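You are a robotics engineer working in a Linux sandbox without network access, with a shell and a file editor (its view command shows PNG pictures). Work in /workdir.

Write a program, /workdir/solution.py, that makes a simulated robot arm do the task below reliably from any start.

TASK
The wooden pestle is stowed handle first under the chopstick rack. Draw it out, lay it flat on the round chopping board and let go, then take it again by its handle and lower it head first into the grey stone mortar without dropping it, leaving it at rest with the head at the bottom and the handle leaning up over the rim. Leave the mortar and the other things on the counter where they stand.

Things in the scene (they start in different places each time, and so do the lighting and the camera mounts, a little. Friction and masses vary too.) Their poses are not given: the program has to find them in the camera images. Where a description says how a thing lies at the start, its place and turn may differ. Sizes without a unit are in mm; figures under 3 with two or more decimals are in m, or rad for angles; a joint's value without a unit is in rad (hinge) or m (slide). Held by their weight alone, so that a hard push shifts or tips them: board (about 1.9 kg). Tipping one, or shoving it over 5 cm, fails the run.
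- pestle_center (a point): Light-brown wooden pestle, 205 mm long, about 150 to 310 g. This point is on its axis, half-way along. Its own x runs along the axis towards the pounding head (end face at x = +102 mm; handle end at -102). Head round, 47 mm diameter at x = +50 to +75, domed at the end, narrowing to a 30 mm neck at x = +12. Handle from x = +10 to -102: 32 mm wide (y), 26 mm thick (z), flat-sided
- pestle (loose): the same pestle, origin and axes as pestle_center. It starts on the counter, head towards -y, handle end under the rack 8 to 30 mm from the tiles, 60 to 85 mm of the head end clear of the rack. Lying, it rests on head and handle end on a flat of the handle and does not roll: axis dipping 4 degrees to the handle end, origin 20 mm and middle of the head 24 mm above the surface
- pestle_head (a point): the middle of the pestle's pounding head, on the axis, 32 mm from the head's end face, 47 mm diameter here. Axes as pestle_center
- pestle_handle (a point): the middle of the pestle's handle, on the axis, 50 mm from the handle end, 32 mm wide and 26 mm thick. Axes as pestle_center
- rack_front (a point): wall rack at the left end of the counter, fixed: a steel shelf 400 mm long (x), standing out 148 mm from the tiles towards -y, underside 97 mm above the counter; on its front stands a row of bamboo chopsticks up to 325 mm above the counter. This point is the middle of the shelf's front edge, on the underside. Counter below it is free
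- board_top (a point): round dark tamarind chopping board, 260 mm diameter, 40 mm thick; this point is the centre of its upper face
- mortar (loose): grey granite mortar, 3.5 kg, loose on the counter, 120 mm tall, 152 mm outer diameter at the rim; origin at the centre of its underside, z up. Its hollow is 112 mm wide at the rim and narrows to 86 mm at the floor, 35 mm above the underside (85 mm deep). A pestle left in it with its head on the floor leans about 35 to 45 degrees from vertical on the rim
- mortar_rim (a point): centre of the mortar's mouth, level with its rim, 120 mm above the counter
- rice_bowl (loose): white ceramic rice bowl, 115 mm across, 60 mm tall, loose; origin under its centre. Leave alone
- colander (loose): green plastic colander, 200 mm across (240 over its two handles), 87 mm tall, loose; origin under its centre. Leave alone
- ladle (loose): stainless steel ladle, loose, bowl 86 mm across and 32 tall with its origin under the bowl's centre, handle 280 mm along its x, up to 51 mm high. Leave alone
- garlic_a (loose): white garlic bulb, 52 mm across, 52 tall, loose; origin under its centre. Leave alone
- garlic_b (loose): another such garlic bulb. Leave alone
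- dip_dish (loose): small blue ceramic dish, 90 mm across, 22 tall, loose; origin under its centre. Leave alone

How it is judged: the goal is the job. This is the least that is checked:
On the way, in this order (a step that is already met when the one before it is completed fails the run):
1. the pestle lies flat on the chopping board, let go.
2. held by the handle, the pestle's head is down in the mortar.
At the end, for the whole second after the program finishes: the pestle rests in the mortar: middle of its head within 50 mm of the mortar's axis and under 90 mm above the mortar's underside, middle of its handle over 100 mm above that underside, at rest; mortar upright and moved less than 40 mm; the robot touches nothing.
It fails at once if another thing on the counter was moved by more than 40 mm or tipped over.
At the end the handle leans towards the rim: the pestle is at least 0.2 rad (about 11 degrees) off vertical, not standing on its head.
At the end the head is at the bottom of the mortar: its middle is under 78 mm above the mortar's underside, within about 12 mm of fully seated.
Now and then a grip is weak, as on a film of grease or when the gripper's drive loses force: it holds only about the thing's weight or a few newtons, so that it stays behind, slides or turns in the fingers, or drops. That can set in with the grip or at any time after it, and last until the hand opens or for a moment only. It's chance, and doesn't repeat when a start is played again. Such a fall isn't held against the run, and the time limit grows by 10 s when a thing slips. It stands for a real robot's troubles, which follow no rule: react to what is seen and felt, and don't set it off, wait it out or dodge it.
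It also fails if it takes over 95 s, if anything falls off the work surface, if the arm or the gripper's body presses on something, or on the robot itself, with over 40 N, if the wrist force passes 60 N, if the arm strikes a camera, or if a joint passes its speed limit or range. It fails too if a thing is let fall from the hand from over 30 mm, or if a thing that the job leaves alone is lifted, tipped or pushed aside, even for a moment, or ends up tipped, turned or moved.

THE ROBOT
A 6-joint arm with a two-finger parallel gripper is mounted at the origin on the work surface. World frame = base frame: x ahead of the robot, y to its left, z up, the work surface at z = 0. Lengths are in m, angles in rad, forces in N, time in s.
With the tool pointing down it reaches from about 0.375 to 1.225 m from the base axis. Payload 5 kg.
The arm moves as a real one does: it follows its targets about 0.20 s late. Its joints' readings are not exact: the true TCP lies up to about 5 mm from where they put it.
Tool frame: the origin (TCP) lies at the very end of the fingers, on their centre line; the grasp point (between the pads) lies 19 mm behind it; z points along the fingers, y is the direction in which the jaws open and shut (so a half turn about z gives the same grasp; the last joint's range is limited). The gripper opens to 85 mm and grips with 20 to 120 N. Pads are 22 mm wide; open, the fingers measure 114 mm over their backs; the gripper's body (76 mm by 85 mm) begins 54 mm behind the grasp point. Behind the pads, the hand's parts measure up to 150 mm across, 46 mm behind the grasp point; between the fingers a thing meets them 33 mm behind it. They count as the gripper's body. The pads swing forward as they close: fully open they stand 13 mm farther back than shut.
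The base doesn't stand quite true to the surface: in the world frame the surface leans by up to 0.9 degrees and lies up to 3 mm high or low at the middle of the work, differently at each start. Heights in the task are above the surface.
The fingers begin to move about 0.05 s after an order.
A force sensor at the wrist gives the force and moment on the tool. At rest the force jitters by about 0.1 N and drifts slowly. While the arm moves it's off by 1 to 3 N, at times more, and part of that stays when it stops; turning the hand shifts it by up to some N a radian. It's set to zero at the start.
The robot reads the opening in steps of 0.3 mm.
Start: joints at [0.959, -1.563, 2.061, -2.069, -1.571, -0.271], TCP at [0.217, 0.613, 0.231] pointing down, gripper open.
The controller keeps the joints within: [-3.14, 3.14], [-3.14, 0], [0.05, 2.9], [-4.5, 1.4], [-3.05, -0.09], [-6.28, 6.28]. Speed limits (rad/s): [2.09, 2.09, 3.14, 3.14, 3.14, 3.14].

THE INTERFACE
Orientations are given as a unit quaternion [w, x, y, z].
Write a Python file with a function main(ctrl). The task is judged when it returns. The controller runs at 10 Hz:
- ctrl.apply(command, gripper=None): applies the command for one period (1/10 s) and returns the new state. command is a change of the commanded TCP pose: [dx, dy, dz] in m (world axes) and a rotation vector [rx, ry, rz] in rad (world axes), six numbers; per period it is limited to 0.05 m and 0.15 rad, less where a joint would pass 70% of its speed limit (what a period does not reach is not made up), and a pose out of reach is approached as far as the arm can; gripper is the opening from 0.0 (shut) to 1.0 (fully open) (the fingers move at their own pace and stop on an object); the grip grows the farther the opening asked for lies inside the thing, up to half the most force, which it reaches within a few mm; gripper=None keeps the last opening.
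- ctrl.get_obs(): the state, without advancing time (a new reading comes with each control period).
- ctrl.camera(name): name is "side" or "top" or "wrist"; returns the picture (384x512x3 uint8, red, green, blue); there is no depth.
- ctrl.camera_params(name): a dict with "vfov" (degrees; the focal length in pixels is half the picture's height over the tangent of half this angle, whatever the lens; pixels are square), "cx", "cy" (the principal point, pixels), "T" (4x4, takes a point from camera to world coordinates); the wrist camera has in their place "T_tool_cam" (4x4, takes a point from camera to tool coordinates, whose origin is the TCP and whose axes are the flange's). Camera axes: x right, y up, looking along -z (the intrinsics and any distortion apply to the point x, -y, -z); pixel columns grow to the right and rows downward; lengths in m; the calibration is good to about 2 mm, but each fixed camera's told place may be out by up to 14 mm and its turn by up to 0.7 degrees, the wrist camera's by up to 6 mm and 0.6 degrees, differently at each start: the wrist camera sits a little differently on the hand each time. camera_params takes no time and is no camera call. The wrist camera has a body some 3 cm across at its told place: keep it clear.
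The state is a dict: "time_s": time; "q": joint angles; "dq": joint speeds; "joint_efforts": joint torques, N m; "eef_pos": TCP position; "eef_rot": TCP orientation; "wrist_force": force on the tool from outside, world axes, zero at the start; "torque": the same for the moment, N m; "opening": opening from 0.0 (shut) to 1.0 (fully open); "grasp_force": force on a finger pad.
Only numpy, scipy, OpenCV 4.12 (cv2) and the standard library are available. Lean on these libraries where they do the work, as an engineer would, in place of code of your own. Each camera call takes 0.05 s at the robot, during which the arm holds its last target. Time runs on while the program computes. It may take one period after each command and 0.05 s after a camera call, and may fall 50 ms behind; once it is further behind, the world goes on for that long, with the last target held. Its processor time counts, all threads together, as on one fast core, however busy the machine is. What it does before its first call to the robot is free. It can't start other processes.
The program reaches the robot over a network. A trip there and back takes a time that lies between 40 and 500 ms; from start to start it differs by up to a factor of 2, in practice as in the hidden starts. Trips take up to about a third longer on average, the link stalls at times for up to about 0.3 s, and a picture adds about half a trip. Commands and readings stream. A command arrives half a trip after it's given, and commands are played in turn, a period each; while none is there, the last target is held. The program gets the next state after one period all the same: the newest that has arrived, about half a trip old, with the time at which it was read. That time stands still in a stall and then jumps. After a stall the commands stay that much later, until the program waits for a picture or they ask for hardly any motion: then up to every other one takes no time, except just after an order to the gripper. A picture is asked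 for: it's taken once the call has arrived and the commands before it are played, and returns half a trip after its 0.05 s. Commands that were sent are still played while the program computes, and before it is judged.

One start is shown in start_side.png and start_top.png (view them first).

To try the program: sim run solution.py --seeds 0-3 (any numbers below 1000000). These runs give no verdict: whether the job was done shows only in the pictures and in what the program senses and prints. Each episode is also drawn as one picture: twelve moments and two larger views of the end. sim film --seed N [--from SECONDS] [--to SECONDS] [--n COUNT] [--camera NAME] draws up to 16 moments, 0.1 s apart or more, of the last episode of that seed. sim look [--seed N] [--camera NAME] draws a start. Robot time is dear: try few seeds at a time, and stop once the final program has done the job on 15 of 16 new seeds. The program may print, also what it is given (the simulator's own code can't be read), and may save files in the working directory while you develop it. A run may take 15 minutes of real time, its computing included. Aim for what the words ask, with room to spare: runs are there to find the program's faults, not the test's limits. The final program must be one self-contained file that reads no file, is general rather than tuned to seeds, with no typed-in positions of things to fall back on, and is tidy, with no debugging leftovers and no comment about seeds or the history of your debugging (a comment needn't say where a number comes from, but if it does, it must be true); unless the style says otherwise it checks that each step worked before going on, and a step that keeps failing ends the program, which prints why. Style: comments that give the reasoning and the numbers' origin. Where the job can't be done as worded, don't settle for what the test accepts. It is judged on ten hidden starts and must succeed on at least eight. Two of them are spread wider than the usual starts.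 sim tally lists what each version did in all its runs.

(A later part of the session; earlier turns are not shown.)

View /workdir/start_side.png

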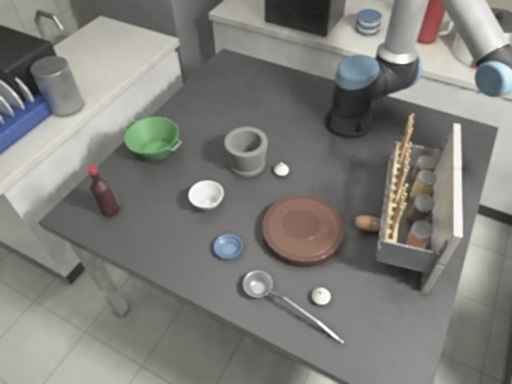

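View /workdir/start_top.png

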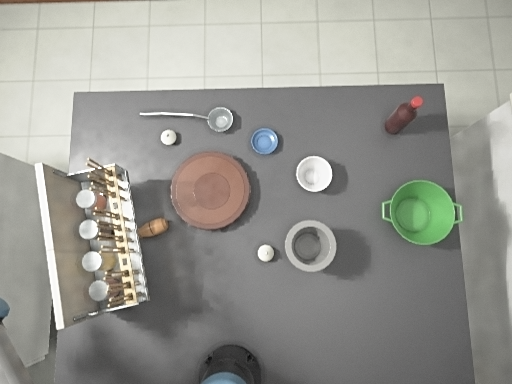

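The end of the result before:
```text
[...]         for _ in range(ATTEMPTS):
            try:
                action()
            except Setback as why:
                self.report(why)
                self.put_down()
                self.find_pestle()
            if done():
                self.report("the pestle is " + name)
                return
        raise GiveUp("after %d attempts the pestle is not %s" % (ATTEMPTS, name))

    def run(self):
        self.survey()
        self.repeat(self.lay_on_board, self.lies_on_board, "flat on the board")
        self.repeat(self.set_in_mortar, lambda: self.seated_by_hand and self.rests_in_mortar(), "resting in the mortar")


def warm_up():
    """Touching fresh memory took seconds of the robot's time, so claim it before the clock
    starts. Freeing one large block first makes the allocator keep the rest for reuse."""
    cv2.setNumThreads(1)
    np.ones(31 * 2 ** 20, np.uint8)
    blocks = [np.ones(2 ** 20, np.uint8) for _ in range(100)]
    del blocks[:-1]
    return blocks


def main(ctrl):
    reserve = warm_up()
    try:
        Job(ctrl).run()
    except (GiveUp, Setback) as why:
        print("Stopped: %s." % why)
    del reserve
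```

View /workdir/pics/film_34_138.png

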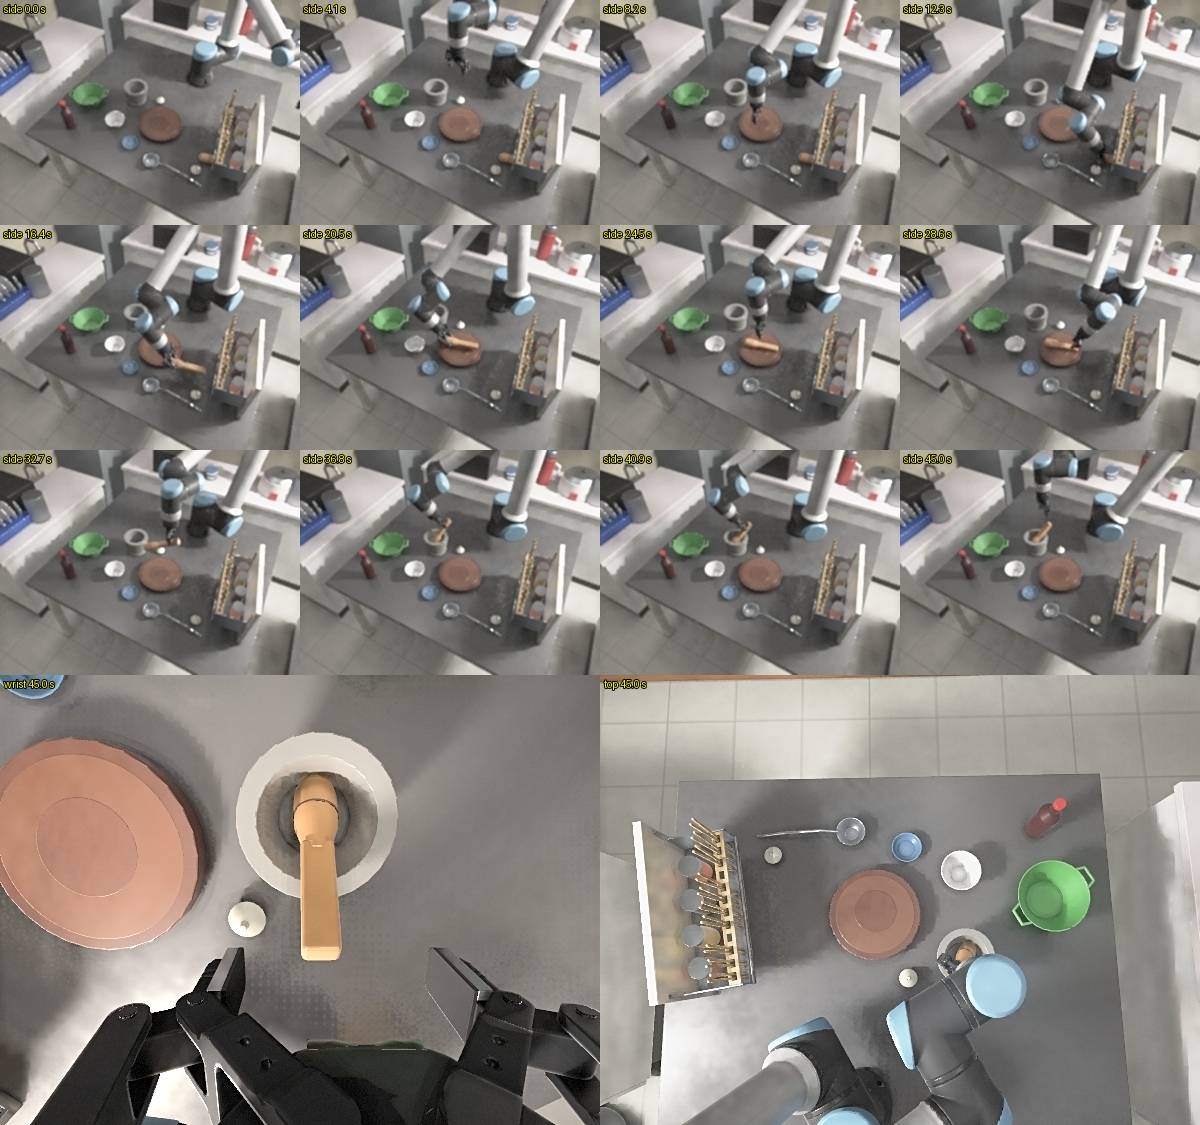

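```bash
cd /workdir && sed -n 343,735p solution.py
```

View /workdir/pics/film_35_125.png

View /workdir/pics/film_39_197.png

```text
            moved = (uv + np.tensordot(trials, slope, 1)).astype(np.float32)
            inner, outer = moved - gap * normal, moved + gap * normal
            strength = edge_strength(pixels(view.rgb, inner), pixels(view.rgb, outer))
            score += (strength / (strength + 0.1)).mean(1)
            if tint is not None:
                score += (pixels(tint, inner - 2 * normal) - pixels(tint, outer + 2 * normal)).mean(1)
        x = np.clip(x + trials[np.argmax(score)], -1.3, 1.3)

    def misses(x):
        T = placed(x)
        return np.concatenate([((view.project(apply(T, P)) - edge) * normal).sum(1) for view, P, normal, edge in edges])

    for reach in (4, 3, 2):
        offsets = np.arange(-reach, reach + 0.01, 0.25)
        edges, weight = [], []
        for view, tint, P, normal in outlines():
            uv = view.project(apply(placed(x), P))
            line = uv[:, None] + offsets[:, None] * normal[:, None]
            inner, outer = pixels(view.rgb, line - normal[:, None]), pixels(view.rgb, line + normal[:, None])
            # The plain step places the edge: the relative one peaks on its darker side.
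            peak = np.argmax(np.linalg.norm(inner - outer, axis=2) * np.exp(-0.25 * (offsets / reach) ** 2), axis=1)
            strength = edge_strength(inner, outer)
            tinted = 1 if tint is None else ramp(pixels(tint, (uv - 4 * normal)[None])[0], 0, 0.3)
            weight = np.r_[weight, tinted * ramp(strength[np.arange(len(P)), peak], 0.01, 0.06)]
            edges.append((view, P, normal, uv + offsets[peak, None] * normal))
        if not edges:
            return guess, 0.0
        # The pull towards the guess is split ten ways so that the robust loss does not cut it off.
        x = least_squares(lambda x: np.r_[weight * misses(x), np.tile(0.4 * x, 10)], x, bounds=(-1.5, 1.5),
                          loss="cauchy", f_scale=0.8, max_nfev=8).x
    return placed(x), float(np.mean((np.abs(misses(x)) < 1.3) & (weight > 0.3)))


# ------------------------------------------------------------------ motion

# Speeds (m/s, rad/s). FAST stays under the 0.05 m and 0.15 rad a period that are followed.
FAST, CARRY, NEAR, CREEP = (0.32, 1.1), (0.18, 0.8), (0.08, 0.5), (0.015, 0.2)
PERIOD = 0.1
STROKE = 85 * MM
FIRM = 25.0                     # N on a pad; sound grips read about 60, weak ones read under 15
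BUMP = 10.0                     # N; above the pestle's weight plus the sensor's 3 N error in motion


class Arm:
    """Streams smooth paths and watches the wrist force and the grip on the way."""

    def __init__(self, ctrl):
        self.ctrl = ctrl
        self.state = ctrl.get_obs()
        self.target = self.measured()
        self.hand = np.r_[self.target[:3, 3], yaw_of(self.target), dip_of(self.target)]
        self.gripped = None     # opening at which the pestle was gripped
        self.watching = False   # whether a fall in the pads' force would be news

    def measured(self):
        T = pose(self.state["eef_pos"])
        T[:3, :3] = Rotation.from_quat(self.state["eef_rot"], scalar_first=True).as_matrix()
        return T

    def width(self):
        return self.state["opening"] * STROKE

    def step(self, hand, width=None):
        T = hand_matrix(hand)
        turn = Rotation.from_matrix(T[:3, :3] @ self.target[:3, :3].T).as_rotvec()
        self.state = self.ctrl.apply(np.r_[T[:3, 3] - self.target[:3, 3], turn], None if width is None else width / STROKE)
        self.hand, self.target = hand, T

    def wait(self, periods, width=None):
        for _ in range(periods):
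            self.step(self.hand, width)

    def firm(self):
        return self.state["grasp_force"] > FIRM

    def lost(self):
        return self.gripped is not None and self.width() < self.gripped - 8 * MM

    def move(self, *legs, width=None, bump=BUMP):
        """Follow legs of (hand pose, speed) without stopping between them."""
        path, times = [self.hand], [0.0]
        for hand, (speed, turn_rate) in legs:
            hand = np.array(hand, float)
            # Turn the short way, unless that leaves the yaws for which the last joint has range.
            hand[3] = path[-1][3] + (hand[3] - path[-1][3] + np.pi) % (2 * np.pi) - np.pi
            hand[3] += 2 * np.pi * (int(hand[3] < -1.5 * np.pi) - int(hand[3] > np.pi))
            change = hand - path[-1]
            turn = np.hypot(change[3], 1.5 * change[4])         # leaning swings the whole arm
            times.append(times[-1] + max(np.linalg.norm(change[:3]) / speed, turn / turn_rate, 1e-3))
            path.append(hand)
        # A mean over three periods eases the start, the corners and the stop.
        ticks = np.arange(-PERIOD, times[-1] + 3 * PERIOD, PERIOD)
        samples = np.column_stack([np.convolve(np.interp(ticks, times, column), np.ones(3) / 3, "valid") for column in np.transpose(path)])
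        limit, trail = np.linalg.norm(self.state["wrist_force"]) + bump, [self.hand]
        for hand in samples:
            self.step(hand, width)
            trail.append(hand)
            if np.linalg.norm(self.state["wrist_force"]) > limit:
                for hand in trail[-2:-7:-1]:        # the reading is about half a second behind the commands
                    self.step(hand)
                raise Bump("the hand or the pestle bumped into something")
            self.check_grip()

    def check_grip(self):
        if self.lost():
            raise Setback("the pestle slipped out of the fingers")
        if self.watching and not self.firm():
            self.watching = False
            raise WeakGrip("the grip went weak")

    def arrived(self):
        miss = np.linalg.inv(self.target) @ self.measured()
        return np.linalg.norm(miss[:3, 3]) < 0.7 * MM and Rotation.from_matrix(miss[:3, :3]).magnitude() < 0.2 * DEG

    def rest(self):
        """Wait for the arm to stand still. Returns whether that is at its target."""
        still = 0
        for _ in range(30):
            if self.arrived() or still == 6:
                break
            seen = self.state["time_s"]
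            self.wait(1)
            if self.state["time_s"] > seen:         # in a stall the same reading repeats
                still = still + 1 if np.abs(self.state["dq"]).max() < 0.01 else 0
        return self.arrived()

    def settle(self):
        """Bring the arm to its target in free space. What the controller's speed limit cut from a
        command is not made up by itself, so if the arm stands elsewhere, send the rest."""
        for _ in range(3):
            if self.rest():
                return
            goal, self.target = self.hand, self.measured()
            yaw = goal[3] + (yaw_of(self.target) - goal[3] + np.pi) % (2 * np.pi) - np.pi
            self.hand = np.r_[self.target[:3, 3], yaw, dip_of(self.target)]
            self.move((goal, NEAR))
        raise GiveUp("the arm does not reach its target")

    def picture(self):
        """A wrist picture taken at rest."""
        self.wait(3)            # the arm runs 0.2 s behind; the picture itself waits for the link
        image = self.ctrl.camera("wrist")
        self.state = self.ctrl.get_obs()
        if not self.arrived():
            self.settle()
            image = self.ctrl.camera("wrist")
            self.state = self.ctrl.get_obs()
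        return image

    def grip(self, low, high):
        """Close the fingers and check that they stop firmly on something between low and high wide."""
        before = np.inf
        for _ in range(15):
            self.wait(1, 0.0)
            if self.width() < low or (self.firm() and abs(self.width() - before) < 0.5 * MM):
                break
            before = self.width()
        if not low < self.width() < high or not self.firm():
            raise Setback("no firm grip: %.0f mm wide, %.0f N" % (self.width() / MM, self.state["grasp_force"]))
        self.gripped, self.watching = self.width(), True

    def loosen(self, slack):
        """Bring the pads' force down to about 16 N: enough to hold, too little to jam. Ask for slack
        more than the opening at full force, then correct at the 45 N/mm measured on the handle."""
        self.watching = False
        width = min(self.width(), self.gripped) + slack
        for _ in range(3):
            self.wait(5, width)
            excess = self.state["grasp_force"] - 16
            if excess < 8:
                return
            width += min(excess, 25) / 45 * MM

    def release(self):
        """Ease the grip, so that the pestle sinks the last millimetres between the pads, then open."""
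        start, self.gripped, self.watching = self.width(), None, False
        for change in (0, 0.5, 1, 2, 4):
            self.wait(1, max(start + change * MM, 0))
        wide = min(max(start + 18 * MM, 50 * MM), STROKE)
        for _ in range(20):
            self.wait(1, wide)
            if self.width() > wide - 6 * MM:
                return
        raise GiveUp("the gripper does not open")


# --------------------------------------------------------------------- job

# A grip: x, where the fingers' centre line crosses the pestle's axis; past, how far the TCP goes
# beyond the axis (the lowest pad corner then stays about 5 mm up); the opening to come with; the
# openings between which the grip is on the right part; and the slack that, going by the pad
# forces read while opening, leaves about 20 N.
Grip = namedtuple("Grip", "x past opening low high slack")
HEAD_GRIP = Grip(*np.array([62, 15, 63, 40, 53, 0.7]) * MM)         # middle of the head's straight part
HANDLE_GRIP = Grip(*np.array([-55, 9, 50, 20, 42, 0.15]) * MM)
HEAD_LEANS = np.array([35, 20, 45, 5]) * DEG    # best first; 35 keeps the body off both shelf and board
HANDLE_LEANS = np.array([-22, -10, 5, 20]) * DEG  # from square to the pestle; -22 keeps the head in view
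SEAT_DIP = 53 * DEG             # a little steeper than it rests, which keeps the head 9 mm off the wall
GAP = 1.5 * MM                  # left under the pestle at release: about the error of the fits
SUPPORT = 0.55                  # least support for a fit to be believed


class Job:
    def __init__(self, ctrl):
        self.ctrl = ctrl
        self.arm = Arm(ctrl)
        self.lens = ctrl.camera_params("wrist")
        self.mount = np.array(self.lens["T_tool_cam"])
        self.shape = PESTLE
        self.board = self.mortar = self.board_hue = None        # centres of the top face and the rim
        self.rack_front = self.rack_normal = None
        self.counter = None     # height of the counter at the rack
        self.pestle = None      # latest pose in the world
        self.held = None        # pose in the tool frame while it is gripped
        self.grip = None
        self.grip_x = None      # where along its axis it is gripped
        self.taken_at = None    # hand pose at which it was gripped
        self.seated_by_hand = False

    # ---- seeing

    def view(self, image, tool, opening):
        view = View(image, self.lens, tool @ self.mount)
        view.hide([apply(tool, hull) for hull in hand_hulls(opening)])
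        return view

    def look(self):
        return self.view(self.arm.picture(), self.arm.measured(), self.arm.state["opening"])

    @staticmethod
    def above(point, yaw, height):
        """Upright hand pose that has point in the free upper half of the wrist picture."""
        return np.r_[point - 0.04 * heading(yaw) + height * UP, yaw, 0]

    def survey(self):
        """Find everything from the top, then measure mortar and board with the wrist camera."""
        arm, params = self.arm, self.ctrl.camera_params("top")
        top = View(self.ctrl.camera("top"), params, np.array(params["T"]))
        board, mortar = spot_board(top), spot_mortar(top)
        pestle, self.rack_normal = spot_stowed_pestle(top, board)
        yaw = yaw_of(pestle)

        # The hand starts behind the rack: straight up, and over it with 95 mm to spare.
        high = RACK_HEIGHT + 95 * MM
        arm.move((raised(arm.hand, high + 0.02 - arm.hand[2]), FAST),
                 (np.r_[board[:2], high, (arm.hand[3] + yaw) / 2, 0], FAST),
                 (self.above(mortar, yaw, 0.1), FAST))
        mortar_shot = arm.picture(), arm.measured(), arm.state["opening"]

        # Low over the board the grey pads stand out against brown. Where they appear tells how
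        # the camera sits on the hand, which is otherwise uncertain by 6 mm.
        low = np.r_[apply(pose(board, yaw), [0.03, 0.02, 0.05]), yaw, 0]
        arm.move((raised(low, 0.08), FAST), (low, CARRY))
        image = arm.picture()
        view = View(image, self.lens, self.mount)
        pads, support = fit([view], [1 - view.wood], OPEN_PADS, pose(), (7, 7, 6), yaw=0.4)
        if support > 0.45:      # the finger links hide part of the outline
            self.mount = np.linalg.inv(pads) @ self.mount
        else:
            print("The finger pads were not recognised: using the wrist camera's told place.")

        view = self.view(image, arm.measured(), 1.0)
        found, support = fit([view], [view.wood], BOARD, pose(board), (30, 30, 12))
        if support < SUPPORT:
            raise GiveUp("the wrist camera does not confirm the board")
        self.board = found[:3, 3]
        self.board_hue = view.board_hue(self.board + 0.03 * heading(yaw))

        # The top camera is out by much the same everywhere: correct its finds by its error on the board.
        error = self.board - board
        found, support = fit([self.view(*mortar_shot)], [None], MORTAR_RIM, pose(mortar + error), (18, 18, 12), solid=False)
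        if support < SUPPORT:
            raise GiveUp("the wrist camera does not confirm the mortar")
        self.mortar = found[:3, 3]
        self.pestle = pose(error) @ pestle
        self.rack_front = on_axis(self.pestle, SHELF_X)

    def fit_pestle(self, views, guess, shift, yaw, dip, about=0.0, shape=None):
        tints = [view.pale_wood(self.board_hue) for view in views]
        return fit(views, tints, shape or self.shape, guess, shift, yaw, dip, about)

    def on_one_level(self, pestle):
        """Whether the pestle is off the board, or on it but for the end of its handle, and so must lie flat."""
        beyond = np.array([across(on_axis(pestle, x), self.board) for x in np.linspace(END_X, TIP_X, 5)]) - BOARD_RADIUS
        return abs(dip_of(pestle) - LYING_DIP) < 5 * DEG and (beyond[1:].max() < -10 * MM or beyond.min() > 15 * MM)

    def ways_to_rest(self, tip, yaw):
        """Poses in which a pestle could rest whose head ends at tip (x, y)."""
        if across(tip, self.mortar) < 0.06:
            return [self.seat(yaw, 49 * DEG), self.seat(yaw, 68 * DEG)]
        head, end = (np.r_[tip, 0] - (TIP_X - x) * heading(yaw) for x in (HEAD_X, END_X))

        def levels(point):
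            """Near the board's edge an end may be on either level."""
            return {self.board[2] - BOARD_HEIGHT * (across(point, self.board) > BOARD_RADIUS + margin) for margin in (-0.015, 0.035)}

        return [pestle_at(head + (under_head + HEAD_HEIGHT) * UP, HEAD_X, yaw, LYING_DIP - (under_head - under_end) / (HEAD_X - END_X))
                for under_head in levels(head) for under_end in levels(end)]

    def find_pestle(self):
        """Search from above, near where the pestle was last, for however it lies now."""
        spot = np.r_[on_axis(self.pestle, 0.02)[:2], 0]
        spot *= max(0.42 / np.linalg.norm(spot), 1)                         # within reach
        spot += max(0.17 - self.rack_gap(spot), 0) * self.rack_normal       # and clear of the chopsticks
        for height in (0.25, 0.4):
            self.travel(self.above(spot, self.arm.hand[3], height))
            view = self.look()
            pale = view.plan(view.pale_wood(self.board_hue) * view.clear, 0.05) > 0.6
            pale &= (GRID - self.rack_front[:2]) @ self.rack_normal[:2] > -0.03
            guesses = []
            for blob in sorted(blobs(pale), key=np.sum)[-2:]:
                a, b = long_axis(blob)
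                guesses += self.ways_to_rest(a, bearing(a - b)) + self.ways_to_rest(b, bearing(b - a))
            # One view says little about the dip, so it is left free only where the pestle need not lie flat.
            fits = [self.fit_pestle([view], guess, (20, 15, 12), 10, 1 if self.on_one_level(guess) else 10, HEAD_X) for guess in guesses]
            if fits:
                guess = max(fits, key=lambda f: f[1])[0]
                fits = [(*self.fit_pestle([view], guess, (8, 5, 5), 4, 1, shape=shape), shape) for shape in PESTLE_ROLLS]
                pestle, support, shape = max(fits, key=lambda f: f[1])
                if support > SUPPORT:
                    self.pestle, self.shape = pose(pestle[:3, 3], yaw_of(pestle), dip_of(pestle)), shape
                    return
        raise GiveUp("the pestle is nowhere to be seen")

    def confirm(self, expected, shift, yaw, dip, about=0.0):
        """Measure where the pestle came to rest; search for it if that is not about where expected."""
        pestle, support = self.fit_pestle([self.look()], expected, shift, yaw, dip, about)
        if support > 0.75:
            self.pestle = pestle
        else:
            self.find_pestle()

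    def head_is_steady(self):
        """Measure how the pestle sits in a grip on its head. The camera sees little but the head's
        end then, so only a small shift can be measured; returns False if there is more."""
        view, tool = self.look(), self.arm.measured()
        self.arm.check_grip()
        expected = tool @ self.held
        pestle, support = self.fit_pestle([view], expected, (6, 1, 7), 0, 10, self.grip_x)
        change = np.linalg.inv(expected) @ pestle
        slid = np.linalg.norm(on_axis(change, self.grip_x) - [self.grip_x, 0, 0])
        if support < 0.45 or abs(dip_of(change)) > 10 * DEG or slid > 8 * MM:
            return False
        self.held = np.linalg.inv(tool) @ pestle
        return True

    def measure_hold(self):
        """Measure how the pestle sits in a grip on its handle. Returns how far its head or
        the gripped place has moved since the last measurement, whichever is more."""
        view, tool = self.look(), self.arm.measured()
        if self.arm.lost():
            raise Setback("the pestle slipped out of the fingers")
        expected = tool @ self.held
        best = self.fit_pestle([view], expected, (6, 1.5, 6), 0, 5, self.grip_x)
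        if best[1] < 0.8:
            # In a weak grip the head sinks, at most until it hangs, and the pestle may slide after it.
            for turn in np.arange(0, 95 * DEG - self.held_dip(), 10 * DEG)[:6]:
                guess = expected @ pose([self.grip_x, 0, 0], dip=turn) @ pose([12 * MM - self.grip_x, 0, 0])
                best = max(best, self.fit_pestle([view], guess, (25, 1.5, 10), 0, 7, self.grip_x), key=lambda f: f[1])
            best = max(best, self.fit_pestle([view], best[0], (6, 1.5, 6), 0, 5, self.grip_x), key=lambda f: f[1])
        pestle, support = best
        if support < SUPPORT:
            raise Setback("the pestle is not where it should be in the fingers")
        moved = max(np.linalg.norm(on_axis(pestle, x) - on_axis(expected, x)) for x in (self.grip_x, HEAD_X))
        self.pestle, self.held = pestle, np.linalg.inv(tool) @ pestle
        self.grip_x = apply(np.linalg.inv(self.held), [0, 0, -self.grip.past])[0]
        return moved

    def held_dip(self):
        """The held pestle's dip; unlike dip_of it runs on past the vertical."""
        axis = (self.arm.target @ self.held)[:3, 0]
        return np.arctan2(-axis[2], axis @ heading(self.arm.hand[3]))

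    def lies_on_board(self):
        centre = self.pestle[:3, 3]         # 20 mm above what it lies on
        return (self.on_one_level(self.pestle) and abs(centre[2] - self.board[2] - 20 * MM) < 10 * MM
                and across(centre, self.board) < 60 * MM and across(on_axis(self.pestle, END_X), self.board) < BOARD_RADIUS)

    def in_mortar(self):
        head = on_axis(self.pestle, HEAD_X)
        return across(head, self.mortar) < 45 * MM and head[2] < self.mortar[2]

    def rests_in_mortar(self):
        depth = self.mortar[2] - on_axis(self.pestle, HEAD_X)[2]        # 53 mm when seated
        return self.in_mortar() and depth > 38 * MM and 30 * DEG < dip_of(self.pestle) < 75 * DEG

    # ---- planning

    def rack_gap(self, points):
        """How far points lie in front of the rack."""
        return (points - self.rack_front) @ self.rack_normal

    def room(self, hand):
```

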